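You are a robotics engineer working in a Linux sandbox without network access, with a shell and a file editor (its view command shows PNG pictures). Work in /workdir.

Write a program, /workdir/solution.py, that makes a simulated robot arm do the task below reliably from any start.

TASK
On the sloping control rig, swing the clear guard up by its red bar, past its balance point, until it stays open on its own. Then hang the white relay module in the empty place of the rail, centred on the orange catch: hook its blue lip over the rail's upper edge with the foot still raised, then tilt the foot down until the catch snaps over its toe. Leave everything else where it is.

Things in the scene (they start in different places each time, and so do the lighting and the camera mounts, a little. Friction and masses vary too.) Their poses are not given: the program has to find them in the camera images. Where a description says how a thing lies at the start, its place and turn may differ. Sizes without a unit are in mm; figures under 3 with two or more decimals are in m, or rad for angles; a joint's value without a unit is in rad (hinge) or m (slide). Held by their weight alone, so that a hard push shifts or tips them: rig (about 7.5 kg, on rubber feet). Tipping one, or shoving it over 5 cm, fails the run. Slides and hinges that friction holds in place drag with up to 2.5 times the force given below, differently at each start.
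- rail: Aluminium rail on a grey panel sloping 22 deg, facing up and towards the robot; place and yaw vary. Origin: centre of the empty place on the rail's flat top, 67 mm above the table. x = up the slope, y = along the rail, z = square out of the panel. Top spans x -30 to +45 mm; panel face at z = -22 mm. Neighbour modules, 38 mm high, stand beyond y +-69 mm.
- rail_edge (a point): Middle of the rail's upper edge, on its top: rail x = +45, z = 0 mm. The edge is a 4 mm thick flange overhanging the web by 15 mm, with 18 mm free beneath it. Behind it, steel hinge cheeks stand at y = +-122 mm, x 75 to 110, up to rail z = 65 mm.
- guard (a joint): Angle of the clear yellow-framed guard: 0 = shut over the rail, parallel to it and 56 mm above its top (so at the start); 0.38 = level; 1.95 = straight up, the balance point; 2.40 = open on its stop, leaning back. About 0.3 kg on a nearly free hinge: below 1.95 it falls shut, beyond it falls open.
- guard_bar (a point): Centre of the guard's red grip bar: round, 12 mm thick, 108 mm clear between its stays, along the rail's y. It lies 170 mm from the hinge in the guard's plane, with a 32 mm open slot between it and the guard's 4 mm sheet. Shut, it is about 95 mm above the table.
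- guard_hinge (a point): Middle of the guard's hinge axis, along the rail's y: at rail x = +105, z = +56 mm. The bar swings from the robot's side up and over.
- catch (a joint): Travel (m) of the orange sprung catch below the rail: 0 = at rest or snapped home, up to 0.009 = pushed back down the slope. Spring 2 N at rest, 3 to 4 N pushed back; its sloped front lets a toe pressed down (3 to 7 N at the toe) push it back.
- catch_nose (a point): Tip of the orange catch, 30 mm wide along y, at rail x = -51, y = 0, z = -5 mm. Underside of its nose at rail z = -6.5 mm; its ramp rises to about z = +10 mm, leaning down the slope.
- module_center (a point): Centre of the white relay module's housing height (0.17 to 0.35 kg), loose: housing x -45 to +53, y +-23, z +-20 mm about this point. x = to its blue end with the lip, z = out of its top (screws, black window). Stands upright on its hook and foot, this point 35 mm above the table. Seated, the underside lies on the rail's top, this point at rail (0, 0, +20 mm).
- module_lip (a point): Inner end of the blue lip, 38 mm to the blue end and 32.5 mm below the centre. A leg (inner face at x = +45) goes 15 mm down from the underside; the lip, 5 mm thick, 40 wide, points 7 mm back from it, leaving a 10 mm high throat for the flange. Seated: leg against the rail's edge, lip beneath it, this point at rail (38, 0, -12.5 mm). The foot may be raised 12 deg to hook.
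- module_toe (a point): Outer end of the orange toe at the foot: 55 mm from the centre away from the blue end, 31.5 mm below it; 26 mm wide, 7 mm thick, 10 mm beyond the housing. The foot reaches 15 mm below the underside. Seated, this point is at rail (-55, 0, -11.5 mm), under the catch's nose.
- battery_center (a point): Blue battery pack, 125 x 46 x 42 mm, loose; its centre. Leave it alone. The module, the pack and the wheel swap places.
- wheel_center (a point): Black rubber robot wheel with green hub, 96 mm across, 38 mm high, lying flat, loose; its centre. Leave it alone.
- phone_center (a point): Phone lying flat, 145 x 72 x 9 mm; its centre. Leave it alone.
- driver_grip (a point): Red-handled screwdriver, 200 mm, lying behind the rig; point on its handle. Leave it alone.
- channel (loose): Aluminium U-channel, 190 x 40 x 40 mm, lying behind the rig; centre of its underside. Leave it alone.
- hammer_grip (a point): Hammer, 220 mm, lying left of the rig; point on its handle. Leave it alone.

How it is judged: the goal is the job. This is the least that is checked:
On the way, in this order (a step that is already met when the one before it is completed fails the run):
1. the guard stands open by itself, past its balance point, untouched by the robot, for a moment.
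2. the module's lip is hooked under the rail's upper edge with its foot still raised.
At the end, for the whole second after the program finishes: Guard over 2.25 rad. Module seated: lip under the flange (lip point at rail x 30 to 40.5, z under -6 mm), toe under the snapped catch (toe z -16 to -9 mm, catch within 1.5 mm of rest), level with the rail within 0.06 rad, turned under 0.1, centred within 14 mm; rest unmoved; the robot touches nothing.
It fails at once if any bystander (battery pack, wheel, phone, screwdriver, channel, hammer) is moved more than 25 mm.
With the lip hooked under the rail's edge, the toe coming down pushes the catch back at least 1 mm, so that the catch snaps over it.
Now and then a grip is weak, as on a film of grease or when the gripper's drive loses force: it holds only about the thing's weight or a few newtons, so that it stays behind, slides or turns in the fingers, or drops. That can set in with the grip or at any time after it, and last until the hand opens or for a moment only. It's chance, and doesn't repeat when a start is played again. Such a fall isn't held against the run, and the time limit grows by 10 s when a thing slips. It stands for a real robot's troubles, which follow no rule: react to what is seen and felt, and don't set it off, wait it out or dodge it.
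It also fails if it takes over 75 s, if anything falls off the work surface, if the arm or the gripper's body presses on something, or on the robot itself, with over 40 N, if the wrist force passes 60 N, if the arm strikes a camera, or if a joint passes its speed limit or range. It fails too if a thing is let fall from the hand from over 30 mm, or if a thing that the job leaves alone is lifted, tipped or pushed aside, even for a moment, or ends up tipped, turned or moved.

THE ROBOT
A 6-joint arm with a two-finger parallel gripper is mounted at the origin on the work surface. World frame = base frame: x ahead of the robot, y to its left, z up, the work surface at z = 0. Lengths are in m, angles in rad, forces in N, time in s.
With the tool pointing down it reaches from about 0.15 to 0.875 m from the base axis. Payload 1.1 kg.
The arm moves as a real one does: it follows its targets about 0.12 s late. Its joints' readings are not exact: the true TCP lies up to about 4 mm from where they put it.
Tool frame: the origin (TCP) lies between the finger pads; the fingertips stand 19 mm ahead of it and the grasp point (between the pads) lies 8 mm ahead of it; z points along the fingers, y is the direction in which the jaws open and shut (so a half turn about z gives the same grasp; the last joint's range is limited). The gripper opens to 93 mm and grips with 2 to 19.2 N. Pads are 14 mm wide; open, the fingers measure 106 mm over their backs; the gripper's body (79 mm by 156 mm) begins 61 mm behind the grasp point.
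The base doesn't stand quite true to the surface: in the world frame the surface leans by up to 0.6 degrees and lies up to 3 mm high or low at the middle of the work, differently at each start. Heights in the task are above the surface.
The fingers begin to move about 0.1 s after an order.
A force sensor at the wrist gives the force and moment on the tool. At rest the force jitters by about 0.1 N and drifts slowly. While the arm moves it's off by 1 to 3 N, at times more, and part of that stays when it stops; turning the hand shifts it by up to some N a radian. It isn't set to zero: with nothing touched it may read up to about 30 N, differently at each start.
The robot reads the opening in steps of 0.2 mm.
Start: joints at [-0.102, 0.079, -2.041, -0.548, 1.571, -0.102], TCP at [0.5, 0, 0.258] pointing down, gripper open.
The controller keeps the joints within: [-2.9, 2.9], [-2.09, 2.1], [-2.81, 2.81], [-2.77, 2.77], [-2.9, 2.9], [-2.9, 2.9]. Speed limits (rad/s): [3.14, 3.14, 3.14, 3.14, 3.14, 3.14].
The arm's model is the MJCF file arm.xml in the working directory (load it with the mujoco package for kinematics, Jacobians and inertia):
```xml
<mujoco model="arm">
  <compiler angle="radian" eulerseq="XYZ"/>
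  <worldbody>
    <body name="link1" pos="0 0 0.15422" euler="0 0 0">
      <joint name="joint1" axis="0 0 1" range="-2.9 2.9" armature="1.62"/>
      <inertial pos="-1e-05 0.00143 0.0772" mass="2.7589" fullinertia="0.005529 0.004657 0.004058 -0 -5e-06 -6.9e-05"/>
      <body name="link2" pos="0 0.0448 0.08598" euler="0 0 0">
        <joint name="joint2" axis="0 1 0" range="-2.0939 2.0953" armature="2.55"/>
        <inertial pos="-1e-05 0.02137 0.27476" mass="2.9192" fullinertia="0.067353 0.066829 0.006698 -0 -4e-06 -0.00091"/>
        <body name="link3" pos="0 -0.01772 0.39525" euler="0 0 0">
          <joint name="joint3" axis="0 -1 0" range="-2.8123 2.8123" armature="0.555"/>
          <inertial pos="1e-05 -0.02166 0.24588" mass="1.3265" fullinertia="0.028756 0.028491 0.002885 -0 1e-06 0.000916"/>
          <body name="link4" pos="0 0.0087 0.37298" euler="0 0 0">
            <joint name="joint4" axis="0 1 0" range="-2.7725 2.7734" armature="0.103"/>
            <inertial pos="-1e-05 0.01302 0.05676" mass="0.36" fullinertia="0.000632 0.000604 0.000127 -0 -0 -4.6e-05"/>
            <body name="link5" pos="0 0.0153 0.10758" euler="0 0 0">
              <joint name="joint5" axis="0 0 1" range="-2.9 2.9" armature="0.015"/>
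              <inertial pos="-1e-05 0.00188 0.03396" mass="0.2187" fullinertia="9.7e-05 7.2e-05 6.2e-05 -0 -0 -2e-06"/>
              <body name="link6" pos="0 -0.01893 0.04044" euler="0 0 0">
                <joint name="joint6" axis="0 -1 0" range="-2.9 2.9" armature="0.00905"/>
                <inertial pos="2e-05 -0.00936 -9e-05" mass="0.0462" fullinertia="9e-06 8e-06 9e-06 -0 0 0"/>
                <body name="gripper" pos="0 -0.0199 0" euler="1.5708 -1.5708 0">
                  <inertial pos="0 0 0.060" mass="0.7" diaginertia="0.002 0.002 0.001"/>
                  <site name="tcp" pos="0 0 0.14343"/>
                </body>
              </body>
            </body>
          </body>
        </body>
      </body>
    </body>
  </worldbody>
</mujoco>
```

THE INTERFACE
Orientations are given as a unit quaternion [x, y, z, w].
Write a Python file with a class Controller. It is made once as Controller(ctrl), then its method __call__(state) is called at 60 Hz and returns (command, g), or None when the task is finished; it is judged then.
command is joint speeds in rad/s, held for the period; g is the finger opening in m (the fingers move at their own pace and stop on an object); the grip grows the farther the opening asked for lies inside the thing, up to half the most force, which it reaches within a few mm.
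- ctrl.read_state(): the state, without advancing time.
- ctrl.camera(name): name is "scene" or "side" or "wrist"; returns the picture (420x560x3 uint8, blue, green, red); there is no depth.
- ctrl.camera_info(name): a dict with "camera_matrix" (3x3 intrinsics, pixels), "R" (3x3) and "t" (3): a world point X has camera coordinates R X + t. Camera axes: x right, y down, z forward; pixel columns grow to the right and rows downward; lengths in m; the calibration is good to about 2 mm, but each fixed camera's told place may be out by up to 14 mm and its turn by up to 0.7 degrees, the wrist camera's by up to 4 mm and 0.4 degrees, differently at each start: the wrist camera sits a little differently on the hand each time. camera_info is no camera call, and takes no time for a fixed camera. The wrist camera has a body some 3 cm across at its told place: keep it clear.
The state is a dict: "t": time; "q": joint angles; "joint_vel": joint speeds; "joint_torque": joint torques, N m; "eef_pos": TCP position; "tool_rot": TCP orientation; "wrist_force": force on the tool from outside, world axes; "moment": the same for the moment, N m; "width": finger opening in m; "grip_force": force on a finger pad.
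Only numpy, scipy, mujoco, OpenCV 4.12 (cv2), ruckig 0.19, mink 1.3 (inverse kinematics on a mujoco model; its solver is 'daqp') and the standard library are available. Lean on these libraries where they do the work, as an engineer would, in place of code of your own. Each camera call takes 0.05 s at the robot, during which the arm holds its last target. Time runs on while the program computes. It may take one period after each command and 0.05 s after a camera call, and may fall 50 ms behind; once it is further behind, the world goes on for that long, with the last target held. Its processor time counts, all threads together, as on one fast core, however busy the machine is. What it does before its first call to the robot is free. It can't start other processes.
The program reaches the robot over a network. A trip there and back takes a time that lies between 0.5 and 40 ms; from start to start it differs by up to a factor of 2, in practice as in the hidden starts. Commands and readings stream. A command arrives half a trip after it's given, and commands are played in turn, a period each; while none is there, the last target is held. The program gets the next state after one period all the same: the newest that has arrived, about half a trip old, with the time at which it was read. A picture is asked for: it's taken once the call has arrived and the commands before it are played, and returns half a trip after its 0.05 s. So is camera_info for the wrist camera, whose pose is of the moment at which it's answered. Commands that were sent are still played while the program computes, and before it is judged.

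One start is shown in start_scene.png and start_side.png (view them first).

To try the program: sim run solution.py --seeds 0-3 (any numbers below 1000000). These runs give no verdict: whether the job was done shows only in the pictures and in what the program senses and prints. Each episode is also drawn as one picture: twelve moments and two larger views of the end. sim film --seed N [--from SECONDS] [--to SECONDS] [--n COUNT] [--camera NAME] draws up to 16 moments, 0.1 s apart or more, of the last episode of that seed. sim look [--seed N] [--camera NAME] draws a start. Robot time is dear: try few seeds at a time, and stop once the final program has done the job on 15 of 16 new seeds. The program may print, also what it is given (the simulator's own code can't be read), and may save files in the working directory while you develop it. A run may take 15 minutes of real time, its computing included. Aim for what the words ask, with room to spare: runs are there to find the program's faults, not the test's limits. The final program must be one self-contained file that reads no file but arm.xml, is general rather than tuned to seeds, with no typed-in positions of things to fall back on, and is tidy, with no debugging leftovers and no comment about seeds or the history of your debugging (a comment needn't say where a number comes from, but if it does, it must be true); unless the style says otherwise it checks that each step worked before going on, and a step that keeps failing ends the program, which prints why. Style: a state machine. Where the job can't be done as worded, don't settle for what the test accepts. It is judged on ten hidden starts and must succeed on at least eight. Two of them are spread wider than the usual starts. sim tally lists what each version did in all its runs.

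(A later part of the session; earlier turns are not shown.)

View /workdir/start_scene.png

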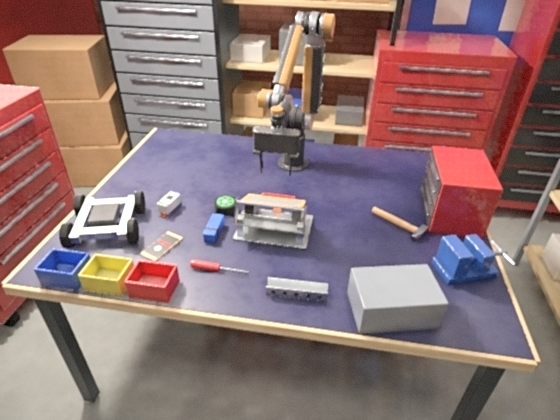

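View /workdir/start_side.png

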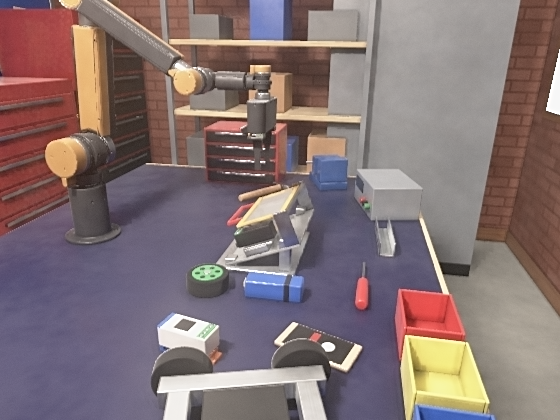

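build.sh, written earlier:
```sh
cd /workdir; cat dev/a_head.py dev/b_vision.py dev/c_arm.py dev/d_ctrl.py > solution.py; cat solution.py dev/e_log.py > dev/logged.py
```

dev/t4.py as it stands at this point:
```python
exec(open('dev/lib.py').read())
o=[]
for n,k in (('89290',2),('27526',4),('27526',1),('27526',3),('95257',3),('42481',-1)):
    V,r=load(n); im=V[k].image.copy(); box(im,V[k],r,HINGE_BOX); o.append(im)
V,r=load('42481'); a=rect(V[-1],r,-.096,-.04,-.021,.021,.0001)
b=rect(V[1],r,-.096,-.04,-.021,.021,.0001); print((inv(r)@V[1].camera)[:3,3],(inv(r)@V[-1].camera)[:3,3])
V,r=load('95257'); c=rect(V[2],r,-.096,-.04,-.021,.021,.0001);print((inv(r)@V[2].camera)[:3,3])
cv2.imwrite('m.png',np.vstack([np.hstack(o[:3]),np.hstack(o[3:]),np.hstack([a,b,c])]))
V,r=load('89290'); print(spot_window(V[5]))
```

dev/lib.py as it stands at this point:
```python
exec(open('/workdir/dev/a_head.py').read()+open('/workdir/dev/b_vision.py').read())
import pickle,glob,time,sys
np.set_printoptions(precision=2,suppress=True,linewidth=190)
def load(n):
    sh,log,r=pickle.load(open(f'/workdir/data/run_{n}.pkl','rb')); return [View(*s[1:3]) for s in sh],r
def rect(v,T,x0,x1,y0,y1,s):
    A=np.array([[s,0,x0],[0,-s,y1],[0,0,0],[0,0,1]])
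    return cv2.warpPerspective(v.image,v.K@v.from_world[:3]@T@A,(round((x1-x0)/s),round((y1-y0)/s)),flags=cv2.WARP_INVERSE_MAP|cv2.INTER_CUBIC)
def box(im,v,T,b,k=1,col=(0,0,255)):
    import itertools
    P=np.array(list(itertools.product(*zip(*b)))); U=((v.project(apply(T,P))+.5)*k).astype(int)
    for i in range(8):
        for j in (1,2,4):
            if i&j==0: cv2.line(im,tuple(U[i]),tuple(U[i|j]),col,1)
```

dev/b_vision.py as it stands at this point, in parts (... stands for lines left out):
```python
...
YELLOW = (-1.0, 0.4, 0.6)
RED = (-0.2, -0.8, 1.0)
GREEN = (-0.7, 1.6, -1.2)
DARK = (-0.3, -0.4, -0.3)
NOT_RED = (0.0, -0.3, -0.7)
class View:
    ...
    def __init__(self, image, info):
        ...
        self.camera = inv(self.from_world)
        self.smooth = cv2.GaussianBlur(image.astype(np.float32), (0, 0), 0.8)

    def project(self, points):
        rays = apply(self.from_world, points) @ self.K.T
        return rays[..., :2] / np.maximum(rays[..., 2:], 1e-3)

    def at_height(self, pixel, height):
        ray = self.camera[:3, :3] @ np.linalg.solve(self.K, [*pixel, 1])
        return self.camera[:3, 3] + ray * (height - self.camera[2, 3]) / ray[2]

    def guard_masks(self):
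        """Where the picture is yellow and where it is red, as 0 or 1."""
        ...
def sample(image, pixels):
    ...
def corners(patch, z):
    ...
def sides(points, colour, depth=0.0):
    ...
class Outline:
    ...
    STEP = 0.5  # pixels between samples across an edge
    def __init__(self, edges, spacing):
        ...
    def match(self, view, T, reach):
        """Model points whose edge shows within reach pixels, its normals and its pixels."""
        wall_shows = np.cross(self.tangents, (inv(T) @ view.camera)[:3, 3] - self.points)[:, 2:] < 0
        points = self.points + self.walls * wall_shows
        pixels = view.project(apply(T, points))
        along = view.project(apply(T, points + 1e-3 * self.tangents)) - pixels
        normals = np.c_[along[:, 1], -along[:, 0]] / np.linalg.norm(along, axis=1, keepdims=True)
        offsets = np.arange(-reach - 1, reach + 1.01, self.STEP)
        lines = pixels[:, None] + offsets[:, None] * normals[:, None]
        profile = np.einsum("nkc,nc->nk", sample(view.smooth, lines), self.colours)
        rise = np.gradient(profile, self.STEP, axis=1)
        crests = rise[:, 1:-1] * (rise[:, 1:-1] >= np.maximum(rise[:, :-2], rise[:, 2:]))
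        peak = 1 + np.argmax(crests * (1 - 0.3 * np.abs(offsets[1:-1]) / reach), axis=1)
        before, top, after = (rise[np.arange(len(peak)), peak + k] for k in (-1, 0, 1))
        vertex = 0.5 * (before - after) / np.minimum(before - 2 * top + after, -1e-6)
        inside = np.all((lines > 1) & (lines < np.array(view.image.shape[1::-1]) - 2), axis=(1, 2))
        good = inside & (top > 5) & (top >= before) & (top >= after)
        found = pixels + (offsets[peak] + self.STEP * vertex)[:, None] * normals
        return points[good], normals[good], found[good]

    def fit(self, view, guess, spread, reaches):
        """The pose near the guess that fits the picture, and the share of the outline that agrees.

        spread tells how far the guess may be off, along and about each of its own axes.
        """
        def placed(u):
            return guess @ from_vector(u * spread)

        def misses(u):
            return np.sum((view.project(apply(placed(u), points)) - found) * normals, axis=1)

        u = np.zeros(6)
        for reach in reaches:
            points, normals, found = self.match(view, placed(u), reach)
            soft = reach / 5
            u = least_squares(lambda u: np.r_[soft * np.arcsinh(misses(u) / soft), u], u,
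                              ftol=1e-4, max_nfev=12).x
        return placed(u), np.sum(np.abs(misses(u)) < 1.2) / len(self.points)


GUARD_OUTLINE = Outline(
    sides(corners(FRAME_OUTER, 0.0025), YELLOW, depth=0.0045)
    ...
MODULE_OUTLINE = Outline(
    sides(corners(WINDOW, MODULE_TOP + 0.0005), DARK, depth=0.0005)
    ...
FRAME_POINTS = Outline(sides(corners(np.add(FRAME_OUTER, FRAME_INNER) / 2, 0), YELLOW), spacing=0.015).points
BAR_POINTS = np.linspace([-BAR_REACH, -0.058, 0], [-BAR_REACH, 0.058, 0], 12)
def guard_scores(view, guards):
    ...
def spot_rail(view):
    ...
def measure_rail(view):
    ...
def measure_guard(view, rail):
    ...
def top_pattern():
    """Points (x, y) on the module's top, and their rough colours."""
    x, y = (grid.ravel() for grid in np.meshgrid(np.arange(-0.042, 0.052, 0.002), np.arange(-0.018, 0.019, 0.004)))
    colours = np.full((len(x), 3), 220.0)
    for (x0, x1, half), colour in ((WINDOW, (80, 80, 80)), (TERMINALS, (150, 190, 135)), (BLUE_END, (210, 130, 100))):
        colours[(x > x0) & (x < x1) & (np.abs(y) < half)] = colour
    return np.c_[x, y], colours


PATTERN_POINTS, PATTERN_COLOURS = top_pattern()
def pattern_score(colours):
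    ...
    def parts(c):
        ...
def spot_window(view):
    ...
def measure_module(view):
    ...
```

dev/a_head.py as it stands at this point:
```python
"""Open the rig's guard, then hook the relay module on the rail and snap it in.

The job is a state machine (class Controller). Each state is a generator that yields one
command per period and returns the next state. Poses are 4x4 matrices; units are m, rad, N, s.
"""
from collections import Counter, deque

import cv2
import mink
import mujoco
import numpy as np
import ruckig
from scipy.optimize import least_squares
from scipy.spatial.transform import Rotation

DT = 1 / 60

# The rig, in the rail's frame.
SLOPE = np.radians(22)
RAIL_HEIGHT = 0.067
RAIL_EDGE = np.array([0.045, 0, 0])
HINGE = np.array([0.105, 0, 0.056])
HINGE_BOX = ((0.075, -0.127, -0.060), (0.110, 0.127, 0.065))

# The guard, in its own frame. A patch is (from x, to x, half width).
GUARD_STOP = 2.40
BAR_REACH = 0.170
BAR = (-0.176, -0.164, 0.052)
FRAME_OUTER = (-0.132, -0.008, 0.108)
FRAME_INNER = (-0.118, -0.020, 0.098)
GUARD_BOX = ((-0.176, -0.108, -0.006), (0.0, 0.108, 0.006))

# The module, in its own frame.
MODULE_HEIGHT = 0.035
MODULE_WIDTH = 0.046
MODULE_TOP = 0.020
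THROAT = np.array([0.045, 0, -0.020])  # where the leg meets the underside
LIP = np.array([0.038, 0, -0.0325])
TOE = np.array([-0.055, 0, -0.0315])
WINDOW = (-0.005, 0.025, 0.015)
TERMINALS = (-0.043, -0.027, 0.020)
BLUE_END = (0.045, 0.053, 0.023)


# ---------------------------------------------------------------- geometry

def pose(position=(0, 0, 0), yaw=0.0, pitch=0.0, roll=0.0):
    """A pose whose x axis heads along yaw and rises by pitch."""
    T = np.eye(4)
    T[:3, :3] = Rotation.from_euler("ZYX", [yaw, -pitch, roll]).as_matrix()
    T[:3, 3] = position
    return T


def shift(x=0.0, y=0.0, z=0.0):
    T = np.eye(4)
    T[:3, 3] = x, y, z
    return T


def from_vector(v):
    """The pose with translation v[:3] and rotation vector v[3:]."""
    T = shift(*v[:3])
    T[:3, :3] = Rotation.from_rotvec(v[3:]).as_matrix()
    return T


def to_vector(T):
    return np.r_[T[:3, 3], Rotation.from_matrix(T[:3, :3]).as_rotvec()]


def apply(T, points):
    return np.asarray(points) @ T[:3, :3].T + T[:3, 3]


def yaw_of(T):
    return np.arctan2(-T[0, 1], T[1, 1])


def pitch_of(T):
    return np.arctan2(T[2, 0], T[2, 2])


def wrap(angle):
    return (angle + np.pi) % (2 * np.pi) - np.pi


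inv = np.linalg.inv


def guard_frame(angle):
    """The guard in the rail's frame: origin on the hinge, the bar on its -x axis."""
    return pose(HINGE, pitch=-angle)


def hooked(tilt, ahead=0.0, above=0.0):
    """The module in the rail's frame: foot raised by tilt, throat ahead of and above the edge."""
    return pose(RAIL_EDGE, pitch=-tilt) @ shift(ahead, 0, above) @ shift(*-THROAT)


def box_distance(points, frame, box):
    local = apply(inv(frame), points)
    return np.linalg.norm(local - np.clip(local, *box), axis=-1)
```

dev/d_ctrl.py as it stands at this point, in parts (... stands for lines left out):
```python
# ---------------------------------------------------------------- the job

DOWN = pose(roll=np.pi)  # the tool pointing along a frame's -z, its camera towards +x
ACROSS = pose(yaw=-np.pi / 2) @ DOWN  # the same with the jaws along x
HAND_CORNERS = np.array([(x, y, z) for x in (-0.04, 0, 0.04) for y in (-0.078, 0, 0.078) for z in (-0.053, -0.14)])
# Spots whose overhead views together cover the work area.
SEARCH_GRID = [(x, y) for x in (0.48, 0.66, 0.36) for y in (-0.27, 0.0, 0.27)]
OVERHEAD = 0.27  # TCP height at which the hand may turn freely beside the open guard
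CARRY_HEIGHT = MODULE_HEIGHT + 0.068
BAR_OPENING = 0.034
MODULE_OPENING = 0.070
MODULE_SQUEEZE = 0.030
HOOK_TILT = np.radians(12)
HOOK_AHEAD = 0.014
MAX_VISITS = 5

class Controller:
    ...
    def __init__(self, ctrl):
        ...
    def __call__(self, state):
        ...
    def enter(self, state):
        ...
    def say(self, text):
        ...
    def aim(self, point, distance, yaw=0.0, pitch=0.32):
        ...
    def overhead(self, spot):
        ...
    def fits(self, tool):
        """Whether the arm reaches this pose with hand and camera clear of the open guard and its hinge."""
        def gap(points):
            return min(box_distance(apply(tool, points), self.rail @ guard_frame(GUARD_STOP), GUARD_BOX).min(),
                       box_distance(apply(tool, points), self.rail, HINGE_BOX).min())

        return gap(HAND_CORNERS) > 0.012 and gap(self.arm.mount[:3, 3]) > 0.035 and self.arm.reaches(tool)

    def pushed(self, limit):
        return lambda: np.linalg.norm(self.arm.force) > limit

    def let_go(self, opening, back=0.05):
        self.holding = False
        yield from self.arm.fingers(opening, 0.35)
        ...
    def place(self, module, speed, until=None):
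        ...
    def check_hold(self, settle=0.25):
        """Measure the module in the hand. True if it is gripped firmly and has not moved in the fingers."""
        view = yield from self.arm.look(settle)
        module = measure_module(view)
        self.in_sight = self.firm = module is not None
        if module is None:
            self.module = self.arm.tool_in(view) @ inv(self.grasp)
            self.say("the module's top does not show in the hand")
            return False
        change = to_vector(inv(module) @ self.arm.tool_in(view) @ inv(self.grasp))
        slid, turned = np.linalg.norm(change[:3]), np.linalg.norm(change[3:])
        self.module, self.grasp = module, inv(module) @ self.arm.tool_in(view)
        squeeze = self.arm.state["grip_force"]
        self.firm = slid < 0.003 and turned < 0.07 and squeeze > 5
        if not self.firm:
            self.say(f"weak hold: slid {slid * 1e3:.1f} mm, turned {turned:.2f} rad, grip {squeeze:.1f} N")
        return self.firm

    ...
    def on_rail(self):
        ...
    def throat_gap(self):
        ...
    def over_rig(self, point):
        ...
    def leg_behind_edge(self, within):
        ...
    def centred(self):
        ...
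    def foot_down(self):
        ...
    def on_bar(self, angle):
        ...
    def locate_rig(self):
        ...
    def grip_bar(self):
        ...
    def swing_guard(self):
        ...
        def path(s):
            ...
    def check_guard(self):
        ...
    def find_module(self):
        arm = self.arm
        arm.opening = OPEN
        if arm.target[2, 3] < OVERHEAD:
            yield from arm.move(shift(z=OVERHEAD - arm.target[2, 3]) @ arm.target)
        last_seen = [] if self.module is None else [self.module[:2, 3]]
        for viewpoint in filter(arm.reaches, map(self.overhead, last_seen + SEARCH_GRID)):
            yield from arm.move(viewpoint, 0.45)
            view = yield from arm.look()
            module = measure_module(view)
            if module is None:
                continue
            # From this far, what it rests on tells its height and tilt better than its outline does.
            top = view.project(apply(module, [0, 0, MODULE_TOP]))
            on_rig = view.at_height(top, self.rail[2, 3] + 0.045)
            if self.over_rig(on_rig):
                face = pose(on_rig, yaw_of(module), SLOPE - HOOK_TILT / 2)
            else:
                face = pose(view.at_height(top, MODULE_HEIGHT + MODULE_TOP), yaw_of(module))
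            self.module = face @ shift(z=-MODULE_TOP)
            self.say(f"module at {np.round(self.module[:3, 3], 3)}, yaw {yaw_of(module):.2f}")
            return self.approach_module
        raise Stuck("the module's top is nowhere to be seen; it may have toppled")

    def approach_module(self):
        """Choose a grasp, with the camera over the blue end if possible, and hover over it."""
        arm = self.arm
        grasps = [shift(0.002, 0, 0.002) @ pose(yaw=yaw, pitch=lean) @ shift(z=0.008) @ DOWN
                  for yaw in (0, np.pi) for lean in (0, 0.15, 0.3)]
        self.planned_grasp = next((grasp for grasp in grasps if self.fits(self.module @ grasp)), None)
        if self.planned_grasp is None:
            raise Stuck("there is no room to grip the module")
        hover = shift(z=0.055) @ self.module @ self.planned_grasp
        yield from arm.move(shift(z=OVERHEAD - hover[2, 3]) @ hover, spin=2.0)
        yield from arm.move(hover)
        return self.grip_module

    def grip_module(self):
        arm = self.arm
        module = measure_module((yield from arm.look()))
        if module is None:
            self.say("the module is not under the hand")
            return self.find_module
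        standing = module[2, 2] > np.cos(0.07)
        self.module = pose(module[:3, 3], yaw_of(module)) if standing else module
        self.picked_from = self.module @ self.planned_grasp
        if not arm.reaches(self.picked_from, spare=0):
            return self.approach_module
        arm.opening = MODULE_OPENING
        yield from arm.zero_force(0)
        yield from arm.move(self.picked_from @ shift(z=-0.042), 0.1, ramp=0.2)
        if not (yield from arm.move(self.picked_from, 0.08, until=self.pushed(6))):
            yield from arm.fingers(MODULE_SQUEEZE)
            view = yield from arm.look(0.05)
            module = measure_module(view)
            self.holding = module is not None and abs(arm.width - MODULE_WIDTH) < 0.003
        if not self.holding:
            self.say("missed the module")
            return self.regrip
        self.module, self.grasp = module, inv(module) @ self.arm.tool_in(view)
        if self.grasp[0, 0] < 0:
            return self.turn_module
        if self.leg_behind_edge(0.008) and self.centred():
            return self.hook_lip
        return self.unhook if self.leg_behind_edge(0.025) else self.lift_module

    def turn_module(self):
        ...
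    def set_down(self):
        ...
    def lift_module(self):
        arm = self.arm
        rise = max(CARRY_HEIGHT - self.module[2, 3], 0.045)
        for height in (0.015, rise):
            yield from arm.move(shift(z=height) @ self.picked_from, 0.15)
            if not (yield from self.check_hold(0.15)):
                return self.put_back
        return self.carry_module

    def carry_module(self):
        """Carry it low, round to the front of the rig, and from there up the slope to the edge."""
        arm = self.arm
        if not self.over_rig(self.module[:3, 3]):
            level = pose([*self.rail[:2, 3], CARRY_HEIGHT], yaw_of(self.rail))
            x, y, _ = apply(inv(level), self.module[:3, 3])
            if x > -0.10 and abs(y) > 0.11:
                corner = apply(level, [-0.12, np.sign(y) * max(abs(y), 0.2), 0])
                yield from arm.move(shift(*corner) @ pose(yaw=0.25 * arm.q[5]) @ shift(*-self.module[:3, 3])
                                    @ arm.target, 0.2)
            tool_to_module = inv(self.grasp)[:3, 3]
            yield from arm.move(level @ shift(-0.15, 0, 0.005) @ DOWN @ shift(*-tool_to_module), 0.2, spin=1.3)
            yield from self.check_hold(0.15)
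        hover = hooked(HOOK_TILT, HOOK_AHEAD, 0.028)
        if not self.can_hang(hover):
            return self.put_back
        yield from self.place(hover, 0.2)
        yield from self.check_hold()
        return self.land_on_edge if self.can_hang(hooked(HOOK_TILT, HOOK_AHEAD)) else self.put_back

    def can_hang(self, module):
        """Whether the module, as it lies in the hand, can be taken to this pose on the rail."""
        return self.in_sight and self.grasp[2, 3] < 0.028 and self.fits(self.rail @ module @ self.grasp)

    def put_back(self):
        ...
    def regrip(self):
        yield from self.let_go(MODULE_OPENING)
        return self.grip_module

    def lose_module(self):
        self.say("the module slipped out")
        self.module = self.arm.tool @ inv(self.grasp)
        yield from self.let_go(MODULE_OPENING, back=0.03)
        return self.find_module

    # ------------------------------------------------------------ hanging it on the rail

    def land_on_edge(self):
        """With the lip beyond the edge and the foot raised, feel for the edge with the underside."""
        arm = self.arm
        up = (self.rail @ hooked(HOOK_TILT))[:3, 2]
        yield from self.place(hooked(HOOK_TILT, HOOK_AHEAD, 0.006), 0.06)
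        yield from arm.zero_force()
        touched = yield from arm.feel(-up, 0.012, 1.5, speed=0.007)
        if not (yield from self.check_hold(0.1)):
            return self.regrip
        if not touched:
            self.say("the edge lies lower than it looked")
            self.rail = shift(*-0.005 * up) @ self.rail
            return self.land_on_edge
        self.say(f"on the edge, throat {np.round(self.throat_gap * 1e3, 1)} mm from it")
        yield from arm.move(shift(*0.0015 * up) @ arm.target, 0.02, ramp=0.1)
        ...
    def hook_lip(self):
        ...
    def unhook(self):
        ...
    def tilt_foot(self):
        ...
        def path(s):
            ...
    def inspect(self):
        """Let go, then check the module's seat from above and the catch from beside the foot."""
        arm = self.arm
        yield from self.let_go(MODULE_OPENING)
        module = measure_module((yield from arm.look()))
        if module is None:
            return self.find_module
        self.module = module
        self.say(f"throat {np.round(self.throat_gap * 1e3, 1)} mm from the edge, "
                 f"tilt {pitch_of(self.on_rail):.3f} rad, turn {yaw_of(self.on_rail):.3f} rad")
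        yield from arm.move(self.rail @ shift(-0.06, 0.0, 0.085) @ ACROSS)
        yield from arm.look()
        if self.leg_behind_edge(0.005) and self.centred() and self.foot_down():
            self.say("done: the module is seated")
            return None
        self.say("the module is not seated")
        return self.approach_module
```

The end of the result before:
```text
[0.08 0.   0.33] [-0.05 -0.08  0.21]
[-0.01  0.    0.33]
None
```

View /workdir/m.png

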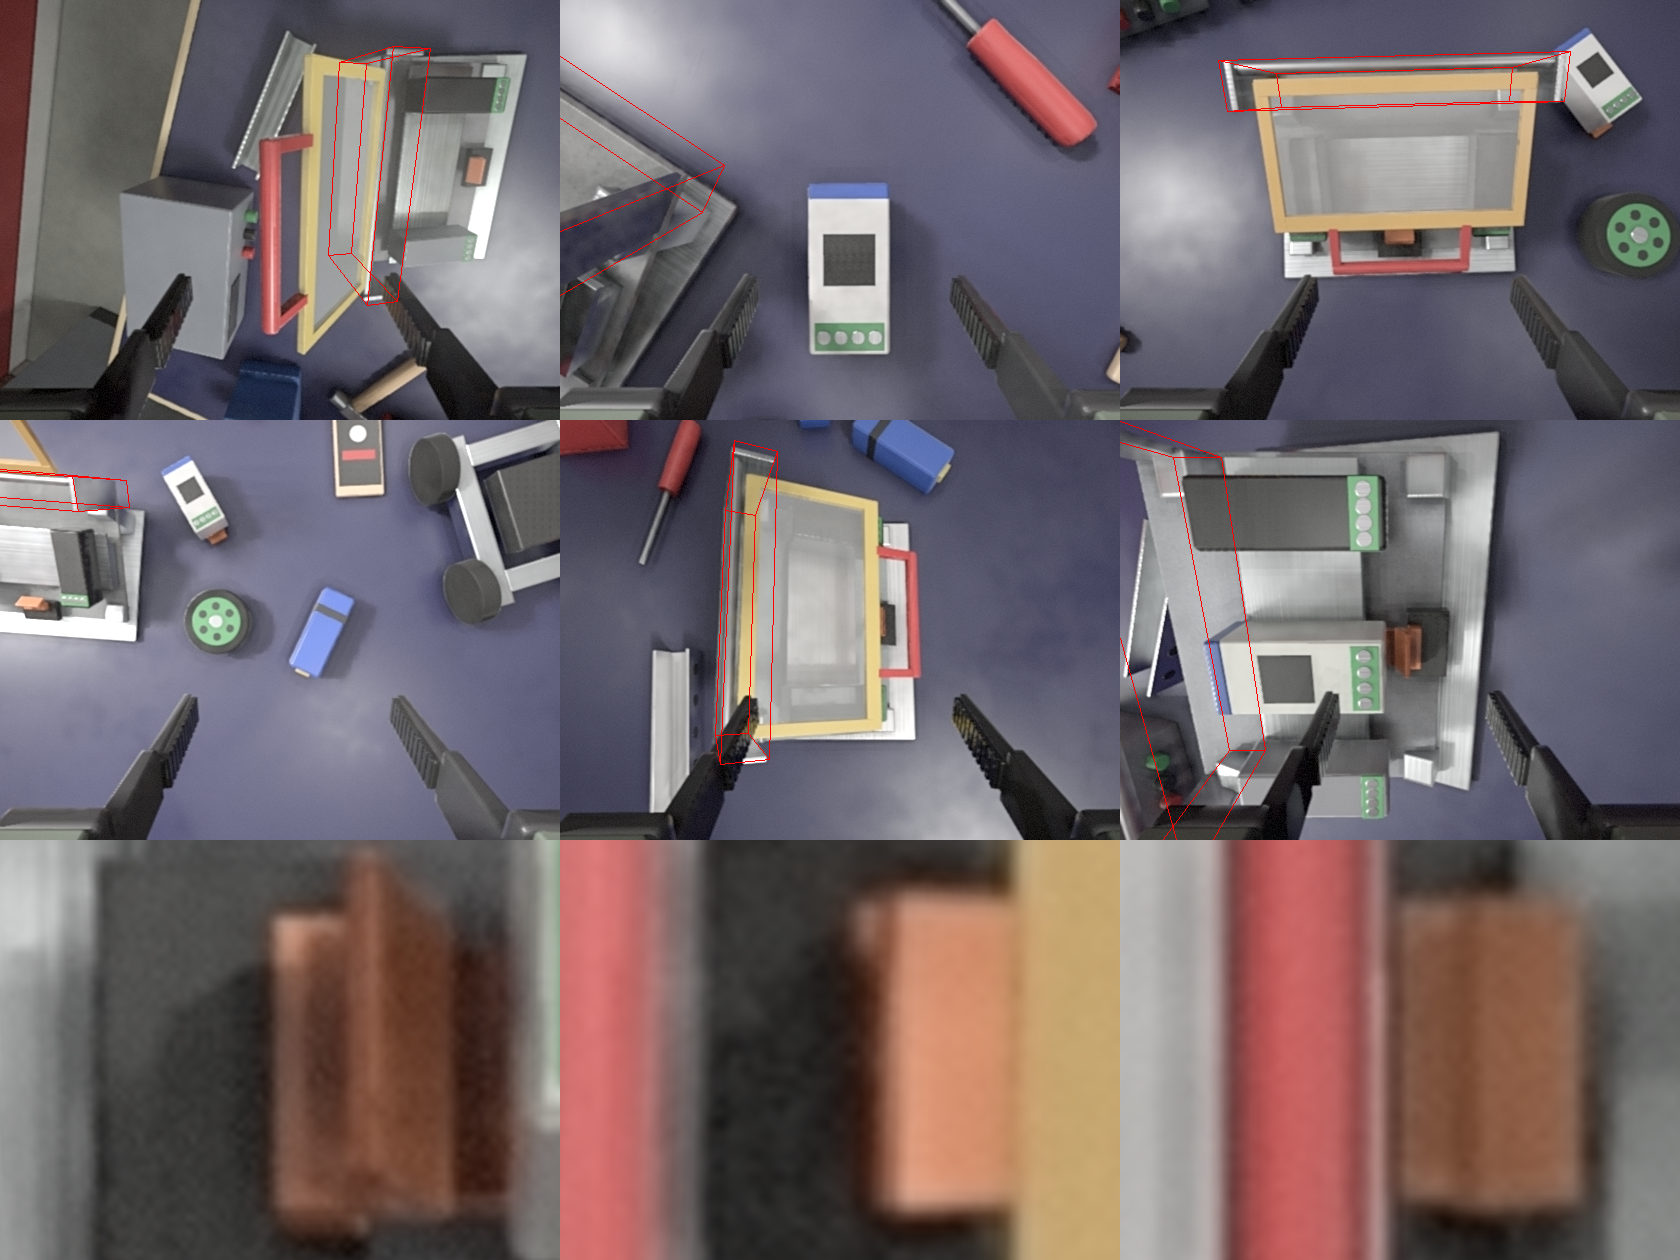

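```bash
cd /workdir; cat > dev/t5.py <<'E'
exec(open('dev/lib.py').read())
V,r=load('89290'); view=V[5]
grey = cv2.cvtColor(view.smooth, cv2.COLOR_BGR2GRAY)
for level in range(70, 250, 20):
    for c in cv2.findContours((grey < level).astype(np.uint8), cv2.RETR_LIST, cv2.CHAIN_APPROX_SIMPLE)[0]:
        a=-cv2.contourArea(c,True)
        if 2000<a<8000: print(level,a,cv2.approxPolyN(c, 4, ensure_convex=True).reshape(-1), cv2.approxPolyDP(cv2.convexHull(c),.05*cv2.arcLength(c,True),True).reshape(-1))
_p=pattern_score
def pattern_score(c): s=_p(c); print(round(s,2),end=' '); return s
spot_window(view)
E
python dev/t5.py
```

```text
70 5729.5 [537 406 430 419 340 419 348 296] [350 302 518 408 340 419]
110 2201.5 [326 404 244 402 242 375 338 373] [334 375 326 402 244 402 242 375]
110 4348.0 [326 271 327 335 253 333 252 269] [252 270 326 271 326 333 254 333]
130 2650.5 [332 404 243 403 241 374 336 373] [335 375 331 403 243 402 242 374]
-0.18 -0.18 -0.09 0.03 -0.1 0.01 0.41 0.22 -0.16 -0.18 -0.16 -0.08
```

```bash
cd /workdir; python - <<'E'
s=open('dev/b_vision.py').read()
a=s.index('def pattern_score')
s=s[:a]+'''def pattern_score(view, pixels):
    """How well the picture at these pixels correlates with the pattern: the lesser of brightness and tint."""
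    def parts(colours):
        grey = colours.mean(axis=1, keepdims=True)
        return [(part - part.mean(axis=0)).ravel() for part in (grey, colours - grey)]

    shown = view.shows(pixels)
    if shown.mean() < 0.75:
        return 0.0
    return min(a @ b / (np.linalg.norm(a) * np.linalg.norm(b) + 1e-6)
               for a, b in zip(parts(sample(view.smooth, pixels[None, shown])[0]), parts(PATTERN_COLOURS[shown])))


def dark_quads(view):
    """Corner pixels of the four-sided patches that are darker than all around them."""
    grey = cv2.cvtColor(view.smooth, cv2.COLOR_BGR2GRAY)
    quads = []
    for level in range(50, 250, 15):
        for contour in cv2.findContours((grey < level).astype(np.uint8), cv2.RETR_LIST, cv2.CHAIN_APPROX_SIMPLE)[0]:
            area = -cv2.contourArea(contour, oriented=True)
            if not 120 < area < 20000:
                continue
            hull = cv2.convexHull(contour, clockwise=True)
            quad = cv2.approxPolyDP(hull, 0.05 * cv2.arcLength(hull, True), True)[:, 0].astype(np.float32)
            if len(quad) != 4 or not 0.85 < cv2.contourArea(quad) / area + 0.05 < 1.2 or not view.shows(quad).all():
                continue
            quad = cv2.cornerSubPix(grey, quad, (3, 3), (-1, -1), (cv2.TERM_CRITERIA_COUNT, 8, 0))
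            if all(np.abs(np.sort(quad, axis=0) - np.sort(other, axis=0)).max() > 0.5 for other in quads):
                quads.append(quad)
    return quads


def module_guesses(view):
    """Rough poses of the module, taking each dark patch for its window; the likeliest first."""
    guesses = []
    for quad in dark_quads(view):
        window = corners(WINDOW, MODULE_TOP)
        centre = window.mean(axis=0)
        _, turns, places, _ = cv2.solvePnPGeneric(window - centre, quad.astype(float), view.K, None,
                                                  flags=cv2.SOLVEPNP_IPPE)
        faces = [view.camera @ from_vector(np.r_[place.ravel(), turn.ravel()])
                 for turn, place in zip(turns, places) if np.isfinite(turn).all()]
        faces += [pose(face[:3, 3], yaw_of(face)) for face in faces[:1]]
        guesses += [face @ pose(yaw=k * np.pi / 2) @ shift(*-centre) for face in faces for k in range(4)]
    scores = [pattern_score(view, guess) for guess in guesses]
    return [guesses[k] for k in np.argsort(scores)[::-1][:4] if scores[k] > 0.3]


def measure_module(view, expected=None):
    """The module's pose, near the expected one or wherever else its top shows, or None."""
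    def guesses():
        if expected is not None:
            yield expected
        yield from module_guesses(view)

    best, best_share = None, 0.65
    for guess in guesses():
        module, share = MODULE_OUTLINE.fit(view, guess, [0.02] * 3 + [0.1] * 3, reaches=(8, 5, 3, 2))
        if share > best_share and pattern_score(view, module) > 0.6:
            best, best_share = module, share
        if best_share > 0.93:
            break
    return best


def measure_overlap(view, rail, module):
    """How far the catch's nose reaches over the toe of the seated module, or None if it does not show."""
    x = np.arange(-0.085, -0.055, 0.00025)
    strip = np.stack(np.broadcast_arrays(x, np.linspace(-0.010, 0.010, 11)[:, None], -0.005), axis=-1)
    blue, green, red = sample(view.smooth, view.project(apply(rail, strip))).mean(axis=0).T
    orange = (red - blue) / (blue + green + red + 60)
    if orange.max() < 0.06:
        return None
    back = x[np.argmax(orange > 0.4 * orange.max())]
    toe = apply(inv(rail) @ module, [0, 0, MODULE_TOP])[0] + TOE[0]
    return back + CATCH_LENGTH - toe


'''
s=s.replace('''def pattern_score(view, pixels):
    """How well the picture at these pixels correlates with the pattern: the lesser of brightness and tint."""''','''def pattern_score(view, module):
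    """How well the picture correlates with the module's top in this pose: the lesser of brightness and tint."""''').replace("    shown = view.shows(pixels)\n","    pixels = view.project(apply(module, PATTERN_POINTS))\n    shown = view.shows(pixels)\n")
s=s.replace("return np.c_[x, y], colours","return np.c_[x, y, np.full(len(x), MODULE_TOP)], colours").replace("Points (x, y) on the module's","Points on the module's")
s=s.replace("0.85 < cv2.contourArea(quad) / area + 0.05 < 1.2","0.75 < cv2.contourArea(quad) / area < 1.15")
s=s.replace('''    def at_height(''','''    def shows(self, pixels, border=1):
        return np.all((pixels > border) & (pixels < np.array(self.image.shape[1::-1]) - 1 - border), axis=-1)

    def at_height(''')
s=s.replace("""        inside = np.all((lines > 1) & (lines < np.array(view.image.shape[1::-1]) - 2), axis=(1, 2))
        good = inside &""","""        good = view.shows(lines).all(axis=1) &""")
s=s.replace("""        return placed(u), np.sum(np.abs(misses(u)) < 1.2) / len(self.points)""","""        shown = view.shows(view.project(apply(placed(u), self.points)), border=4).sum()
        return placed(u), np.sum(np.abs(misses(u)) < 1.2) / max(shown, 0.75 * len(self.points))""")
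open('dev/b_vision.py','w').write(s)
s=open('dev/a_head.py').read()
s=s.replace("HINGE = np","CATCH_LENGTH = 0.018  # from its back to its nose\nHINGE = np")
open('dev/a_head.py','w').write(s)
E
cat > dev/t6.py <<'E'
exec(open('dev/lib.py').read())
for f in sorted(glob.glob('data/run_*')):
    V,r=load(f[9:14]); print(f)
    for k,v in enumerate(V):
        t=time.time(); m=measure_module(v); t=time.time()-t
        if m is None: print(' ',k,None,round(t,3)); continue
        print(' ',k,m[:3,3]*1e3,m[2,:2],'pat %.2f share %.2f t %.3f'%(pattern_score(v,m),MODULE_OUTLINE.fit(v,m,[.02]*3+[.1]*3,(2,))[1],t))
V,r=load('42481'); print(measure_overlap(V[-1],r,measure_module(V[-1])))
E
python dev/t6.py
```

```text
data/run_27526.pkl
  0 [ 631.8  -157.57   27.93] [ 0. -0.] pat 0.91 share 1.01 t 0.034
  1 [ 632.87 -156.99   29.34] [0.02 0.02] pat 0.94 share 0.98 t 0.034
  2 None 0.082
  3 [ 641.27 -147.55   10.09] [ 0.08 -0.01] pat 0.93 share 1.00 t 0.030
  4 [ 631.39 -154.37   32.56] [ 0.03 -0.  ] pat 0.93 share 1.00 t 0.029
  5 [ 632.35 -155.74   33.88] [ 0.03 -0.  ] pat 0.86 share 1.00 t 0.022
data/run_42481.pkl
  0 None 0.009
  1 None 0.021
  2 None 0.037
  3 [ 413.85 -400.23   21.9 ] [-0.02 -0.06] pat 0.94 share 1.00 t 0.048
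  4 [ 413.05 -397.13   32.  ] [-0.02 -0.01] pat 0.91 share 1.00 t 0.029
  5 [ 412.86 -398.36   33.52] [-0.02 -0.  ] pat 0.90 share 1.00 t 0.030
  6 [ 416.3  -397.45   30.52] [-0.01 -0.  ] pat 0.93 share 0.96 t 0.029
  7 [ 415.74 -396.21   33.19] [ 0.   -0.01] pat 0.92 share 0.98 t 0.029
  8 [ 415.75 -396.21   47.88] [ 0.   -0.01] pat 0.92 share 0.99 t 0.029
  9 [ 415.6  -396.    102.56] [ 0.   -0.01] pat 0.92 share 0.99 t 0.038
  10 [402.04  54.13 108.53] [ 0. -0.] pat 0.83 share 1.00 t 0.025
  11 [552.18  81.65 127.92] [0.17 0.  ] pat 0.87 share 1.00 t 0.037
  12 [557.84  82.6   99.06] [ 0.18 -0.  ] pat 0.89 share 0.99 t 0.040
  13 [544.47  80.18  98.92] [0.18 0.  ] pat 0.88 share 1.00 t 0.029
  14 [542.39  79.83  85.66] [0.39 0.  ] pat 0.89 share 1.00 t 0.029
  15 [542.68  80.09  83.76] [0.39 0.01] pat 0.92 share 0.98 t 0.038
  16 [543.51  83.4   84.73] [0.38 0.01] pat 0.85 share 1.00 t 0.040
data/run_89290.pkl
  0 [443.65 -84.06  30.91] [0.02 0.  ] pat 0.91 share 1.00 t 0.026
  1 None 0.023
  2 None 0.012
  3 [445.28 -77.84  26.69] [-0.01  0.04] pat 0.95 share 1.00 t 0.033
  4 [451.62 -84.08  37.34] [0.02 0.  ] pat 0.91 share 1.00 t 0.022
  5 [451.94 -86.19  38.4 ] [ 0.02 -0.  ] pat 0.71 share 1.00 t 0.026
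  6 [451.83 -86.25  38.01] [ 0.03 -0.  ] pat 0.90 share 1.00 t 0.027
  7 [452.58 -88.29  38.33] [ 0.02 -0.  ] pat 0.71 share 1.00 t 0.023
  8 [453.06 -88.05  37.12] [ 0.02 -0.  ] pat 0.91 share 1.00 t 0.028
  9 [453.11 -90.31  38.48] [ 0.02 -0.  ] pat 0.70 share 1.00 t 0.022
  10 [453.58 -90.16  37.16] [ 0.02 -0.  ] pat 0.90 share 1.00 t 0.021
  11 [453.78 -92.3   38.44] [ 0.02 -0.  ] pat 0.71 share 1.00 t 0.023
  12 [453.8  -92.37  38.  ] [ 0.03 -0.  ] pat 0.90 share 1.00 t 0.021
  13 [454.45 -94.36  38.35] [ 0.02 -0.  ] pat 0.71 share 1.00 t 0.023
data/run_95257.pkl
  0 None 0.015
  1 None 0.018
  2 None 0.018
  3 None 0.016
  4 None 0.03
  5 None 0.014
  6 None 0.016
  7 [ 577.96 -319.54   25.31] [-0.    0.02] pat 0.92 share 1.00 t 0.035
  8 None 0.044
  9 [ 575.35 -308.63   30.59] [0.02 0.05] pat 0.93 share 1.00 t 0.030
  10 [ 578.48 -311.43   38.63] [0.02 0.01] pat 0.94 share 1.00 t 0.026
  11 [ 578.61 -311.25   39.72] [0.02 0.  ] pat 0.93 share 1.00 t 0.027
  12 [ 581.3  -311.03  104.16] [0.02 0.  ] pat 0.93 share 1.00 t 0.025
  13 [588.55  21.7  133.97] [ 0.16 -0.  ] pat 0.93 share 1.00 t 0.042
  14 [593.6   21.29 104.84] [0.17 0.  ] pat 0.92 share 1.00 t 0.041
  15 [579.64  22.58 104.93] [0.17 0.  ] pat 0.93 share 1.00 t 0.031
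  16 [578.27  22.86  91.48] [0.39 0.  ] pat 0.88 share 1.00 t 0.037
  17 [579.88  22.79  92.  ] [0.39 0.01] pat 0.88 share 1.00 t 0.033
  18 [577.34  22.96  91.14] [0.39 0.01] pat 0.91 share 1.00 t 0.038
  19 [577.43  23.2   89.81] [0.39 0.01] pat 0.94 share 1.00 t 0.033
0.002545761608968189
```

```bash
cd /workdir; python - <<'E'
s=open('dev/b_vision.py').read()
s=s.replace("pattern_score(view, module) > 0.6","pattern_score(view, module) > 0.45").replace("if scores[k] > 0.3]","if scores[k] > 0.25]").replace("best, best_share = None, 0.65","best, best_share = None, 0.7")
open('dev/b_vision.py','w').write(s)
s=open('dev/d_ctrl.py').read()
def rep(a,b):
    global s
    assert s.count(a)==1,(a,s.count(a)); s=s.replace(a,b)
rep("HAND_CORNERS = np.array([(x, y, z) for x in (-0.04, 0, 0.04) for y in (-0.078, 0, 0.078) for z in (-0.053, -0.14)])","HAND_POINTS = np.mgrid[-0.04:0.04:7j, -0.078:0.078:11j, -0.14:-0.053:6j].reshape(3, -1).T\nCAMERA_RADIUS = 0.024")
a=s.index("    def fits("); b=s.index("    def pushed")
s=s[:a]+'''    def clearance(self, tool):
        """The gap that hand and camera keep, in this pose, from the open guard and its hinge."""
        def gap(points):
            return min(box_distance(apply(tool, points), self.rail @ guard_frame(GUARD_STOP), GUARD_BOX).min(),
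                       box_distance(apply(tool, points), self.rail, HINGE_BOX).min())

        return min(gap(HAND_POINTS), gap(self.arm.mount[:3, 3]) - CAMERA_RADIUS)

'''+s[b:]
rep('''        module = measure_module(view)
        self.in_sight = self.firm = module is not None
        if module is None:
            self.module = self.arm.tool_in(view) @ inv(self.grasp)
''','''        tool = self.arm.tool_in(view)
        self.module = tool @ inv(self.grasp)
        module = measure_module(view, self.module)
        self.in_sight = self.firm = module is not None
        if module is None:
''')
rep("change = to_vector(inv(module) @ self.arm.tool_in(view) @ inv(self.grasp))","change = to_vector(inv(self.module) @ module)")
rep("""inv(module) @ self.arm.tool_in(view)
        squeeze""","""inv(module) @ tool
        squeeze""")
a=s.index("    def approach_module("); b=s.index("    def grip_module")
s=s[:a]+'''    def approach_module(self):
        """Choose a grasp and hover over it. Only one with the camera over the blue end will do at the rail."""
        def room(grasp):
            gap = min(self.clearance(shift(z=z) @ self.module @ grasp) for z in (0, 0.04, 0.08, 0.16))
            return min(gap, 0.012) if self.arm.reaches(self.module @ grasp) else -1

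        arm = self.arm
        grasps = [shift(z=0.003) @ pose(yaw=yaw, pitch=lean) @ shift(z=GRASP_POINT) @ DOWN
                  for yaw, leans in ((0, (0, 0.15, 0.3, -0.12)), (np.pi, (0, 0.3, -0.3))) for lean in leans]
        self.planned_grasp = max(grasps, key=room)
        if room(self.planned_grasp) <= 0:
            raise Stuck("there is no room to grip the module")
        hover = shift(z=0.08) @ self.module @ self.planned_grasp
        yield from arm.move(shift(z=OVERHEAD - hover[2, 3]) @ hover, spin=2.0)
        yield from arm.move(hover)
        return self.grip_module

'''+s[b:]
rep("            module = measure_module(view)\n            self.holding","            module = measure_module(view, self.module)\n            self.holding")
rep("""        yield from arm.move(self.picked_from @ shift(z=-0.042), 0.1, ramp=0.2)
        if not (yield from arm.move(self.picked_from, 0.08, until=self.pushed(6))):
""","""        above = self.module @ shift(z=0.045) @ self.planned_grasp
        if not ((yield from arm.move(above, 0.08, ramp=0.2, until=self.pushed(6)))
                or (yield from arm.move(self.picked_from, 0.08, ramp=0.2, until=self.pushed(6)))):
""")
rep("inv(module) @ self.arm.tool_in(view)","inv(module) @ arm.tool_in(view)")
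a=s.index("                corner = apply("); b=s.index("            yield from self.check_hold(0.15)\n        hover")
s=s[:a]+'''                corner = apply(level, [-0.12, np.sign(y) * max(abs(y), 0.23), 0])
                unwind = arm.q[5] - np.clip(arm.q[5], -2.3, 2.3)
                yield from arm.move(pose(corner, unwind) @ shift(*-self.module[:3, 3]) @ arm.target, 0.2)
            droop = 0.05 * abs(self.grasp[2, 0])
            front = level @ shift(-0.15, 0, self.grasp[2, 3] + droop) @ DOWN
            yield from arm.move(front, 0.2, spin=1.3)
'''+s[b:]
rep("        return self.in_sight and self.grasp[2, 3] < 0.028 and self.fits(self.rail @ module @ self.grasp)\n",
"""        deep_enough = self.grasp[2, 3] < MODULE_TOP + GRASP_POINT
        return (self.in_sight and deep_enough and self.clearance(self.rail @ module @ self.grasp) > 0.008
                and self.arm.reaches(self.rail @ hooked(0) @ self.grasp, spare=0))
""")
rep("BAR_OPENING = ","GRASP_POINT = 0.008  # ahead of the TCP\nBAR_OPENING = ")
a=s.index("        yield from self.let_go(MODULE_OPENING)\n        module = measure_module((yield from arm.look()))")
s=s[:a]+'''        yield from self.let_go(MODULE_OPENING)
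        arm.opening = OPEN
        module = measure_module((yield from arm.look()), self.module)
        if module is None:
            return self.find_module
        self.module = module
        self.say(f"let go: throat {np.round(self.throat_gap * 1e3, 1)} mm from the edge, "
                 f"tilt {pitch_of(self.on_rail):.3f} rad, turn {yaw_of(self.on_rail):.3f} rad")
        if not (self.leg_behind_edge(0.005) and self.centred() and self.foot_down()):
            self.say("the module is not seated")
            return self.grip_module
        above = arm.target
        yield from arm.move(self.rail @ shift(-0.06, 0.02, 0.09) @ ACROSS)
        view = yield from arm.look()
        module = measure_module(view, module)
        overlap = None if module is None else measure_overlap(view, self.rail, module)
        if overlap is None:
            self.say("done: the module is seated, but the catch does not show")
        elif overlap > 0.001:
            self.say(f"done: the module is seated, the catch {overlap * 1e3:.1f} mm over its toe")
        else:
            self.say("the catch has not snapped over the toe")
            yield from arm.move(above)
            return self.grip_module
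        return None
'''
open('dev/d_ctrl.py','w').write(s)
E
sh dev/build.sh; sim run dev/logged.py --seeds 1,2,4,5,6,7 || true
```

```text
seed 1: ran (38.23 s, 0.07 s of it while the program computed)
  peaks (forces smoothed over 0.04 s; joint_speed as a share of its limit): {'wrist_N': 10.4, 'joint_speed': 0.66}
  printed:
    id 89290
      1.5 s  rail at [0.579 0.156 0.071], yaw 0.36
     10.9 s  the guard stands open at 2.44 rad
     13.1 s  module at [ 0.445 -0.08   0.035], yaw -2.78
     27.8 s  on the edge, throat [14.4 -0.2 -4.1] mm from it
     30.3 s  lip hooked, throat [ 2.  -0.1  1.4] mm from the edge, foot raised 0.20 rad
     35.0 s  let go: throat [ 0.6 -0.4 -1.4] mm from the edge, tilt 0.017 rad, turn -0.000 rad
     36.9 s  done: the module is seated, the catch 1.9 mm over its toe
seed 2: ran (47.56 s, 0.16 s of it while the program computed)
  peaks (forces smoothed over 0.04 s; joint_speed as a share of its limit): {'wrist_N': 16.9, 'joint_speed': 0.55}
  printed:
    id 27526
      1.5 s  rail at [0.536 0.075 0.068], yaw -0.07
     10.9 s  the guard stands open at 2.40 rad
     13.3 s  module at [ 0.63  -0.154  0.035], yaw 0.52
     27.4 s  on the edge, throat [14.4 -0.1 -3.5] mm from it
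     29.9 s  lip hooked, throat [ 1.6 -0.2  1.3] mm from the edge, foot raised 0.20 rad
     34.7 s  let go: throat [ 1.  -0.6 -1. ] mm from the edge, tilt 0.030 rad, turn -0.000 rad
     36.6 s  the catch has not snapped over the toe
     41.3 s  lip hooked, throat [ 0.9 -2.7 -0.6] mm from the edge, foot raised -0.02 rad
     44.2 s  let go: throat [ 0.3 -2.3 -3. ] mm from the edge, tilt 0.013 rad, turn -0.001 rad
     46.1 s  done: the module is seated, the catch 1.0 mm over its toe
seed 4: ran (49.63 s, 0.09 s of it while the program computed)
  peaks (forces smoothed over 0.04 s; joint_speed as a share of its limit): {'wrist_N': 13.3, 'joint_speed': 0.64}
  printed:
    id 16006
      1.5 s  rail at [0.596 0.144 0.071], yaw -0.07
     11.0 s  the guard stands open at 2.38 rad
     13.4 s  module at [ 0.456 -0.243  0.035], yaw 2.24
     17.8 s  turning the module by -0.22 rad to grip it the other way round
     36.0 s  on the edge, throat [14.2  0.1 -4.1] mm from it
     38.9 s  weak hold: slid 2.0 mm, turned 0.09 rad, grip 9.6 N
     38.9 s  not hooked, throat [1.3 0.2 3.8] mm from the edge
     43.3 s  lip hooked, throat [ 0.5 -0.2 -0.7] mm from the edge, foot raised -0.01 rad
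     46.4 s  let go: throat [ 1.5  0.4 -0.2] mm from the edge, tilt 0.028 rad, turn 0.000 rad
     48.2 s  done: the module is seated, the catch 1.6 mm over its toe
seed 5: ran (40.83 s, 0.1 s of it while the program computed)
  peaks (forces smoothed over 0.04 s; joint_speed as a share of its limit): {'wrist_N': 18.58, 'joint_speed': 0.63}
  printed:
    id 60154
      1.5 s  rail at [0.521 0.099 0.069], yaw 0.02
     11.0 s  the guard stands open at 2.34 rad
     13.3 s  module at [ 0.466 -0.221  0.035], yaw -1.01
     27.1 s  on the edge, throat [14.4  0.  -4.8] mm from it
     30.0 s  weak hold: slid 1.8 mm, turned 0.08 rad, grip 9.6 N
     30.0 s  not hooked, throat [0.6 0.1 2.8] mm from the edge
     34.6 s  lip hooked, throat [-0.7 -2.4 -1.6] mm from the edge, foot raised -0.01 rad
     37.6 s  let go: throat [-0.8 -2.3 -3.2] mm from the edge, tilt 0.013 rad, turn -0.001 rad
     39.4 s  done: the module is seated, the catch 1.6 mm over its toe
seed 6: ran (43.58 s, 0.26 s of it while the program computed)
  peaks (forces smoothed over 0.04 s; joint_speed as a share of its limit): {'wrist_N': 15.51, 'joint_speed': 0.56}
  printed:
    id 30065
      1.5 s  rail at [0.564 0.086 0.076], yaw 0.08
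     11.0 s  the guard stands open at 2.38 rad
     13.3 s  module at [ 0.563 -0.276  0.035], yaw 2.18
     23.5 s  weak hold: slid 7.5 mm, turned 0.34 rad, grip 9.6 N
     25.0 s  weak hold: slid 1.8 mm, turned 0.12 rad, grip 9.6 N
     27.7 s  weak hold: slid 1.5 mm, turned 0.08 rad, grip 9.6 N
     33.0 s  weak hold: slid 8.2 mm, turned 0.01 rad, grip 9.6 N
     33.0 s  not hooked, throat [-0.8  0.9 -2.6] mm from the edge
     37.3 s  lip hooked, throat [-0.2 -0.8 -1.3] mm from the edge, foot raised -0.01 rad
     40.3 s  let go: throat [ 0.3 -0.9 -1.8] mm from the edge, tilt 0.022 rad, turn 0.006 rad
     42.2 s  done: the module is seated, the catch 1.8 mm over its toe
seed 7: ran (40.1 s, 0.07 s of it while the program computed)
  peaks (forces smoothed over 0.04 s; joint_speed as a share of its limit): {'wrist_N': 10.34, 'joint_speed': 0.55}
  printed:
    id 15712
      1.9 s  rail at [0.459 0.235 0.073], yaw 0.00
     11.3 s  the guard stands open at 2.38 rad
     13.8 s  module at [ 0.475 -0.433  0.035], yaw -0.46
     29.5 s  on the edge, throat [15.   0.6 -4. ] mm from it
     32.1 s  lip hooked, throat [1.4 0.3 1.2] mm from the edge, foot raised 0.20 rad
     36.8 s  let go: throat [-0.5  0.1 -2.7] mm from the edge, tilt 0.013 rad, turn 0.002 rad
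     38.7 s  done: the module is seated, the catch 1.7 mm over its toe
seed 1 drawn, picture: /workdir/pics/film_15_1.png
seed 2 drawn, picture: /workdir/pics/film_15_2.png
seed 4 drawn, picture: /workdir/pics/film_15_4.png
seed 5 drawn, picture: /workdir/pics/film_15_5.png
seed 6 drawn, picture: /workdir/pics/film_15_6.png
seed 7 drawn, picture: /workdir/pics/film_15_7.png
6 run
```

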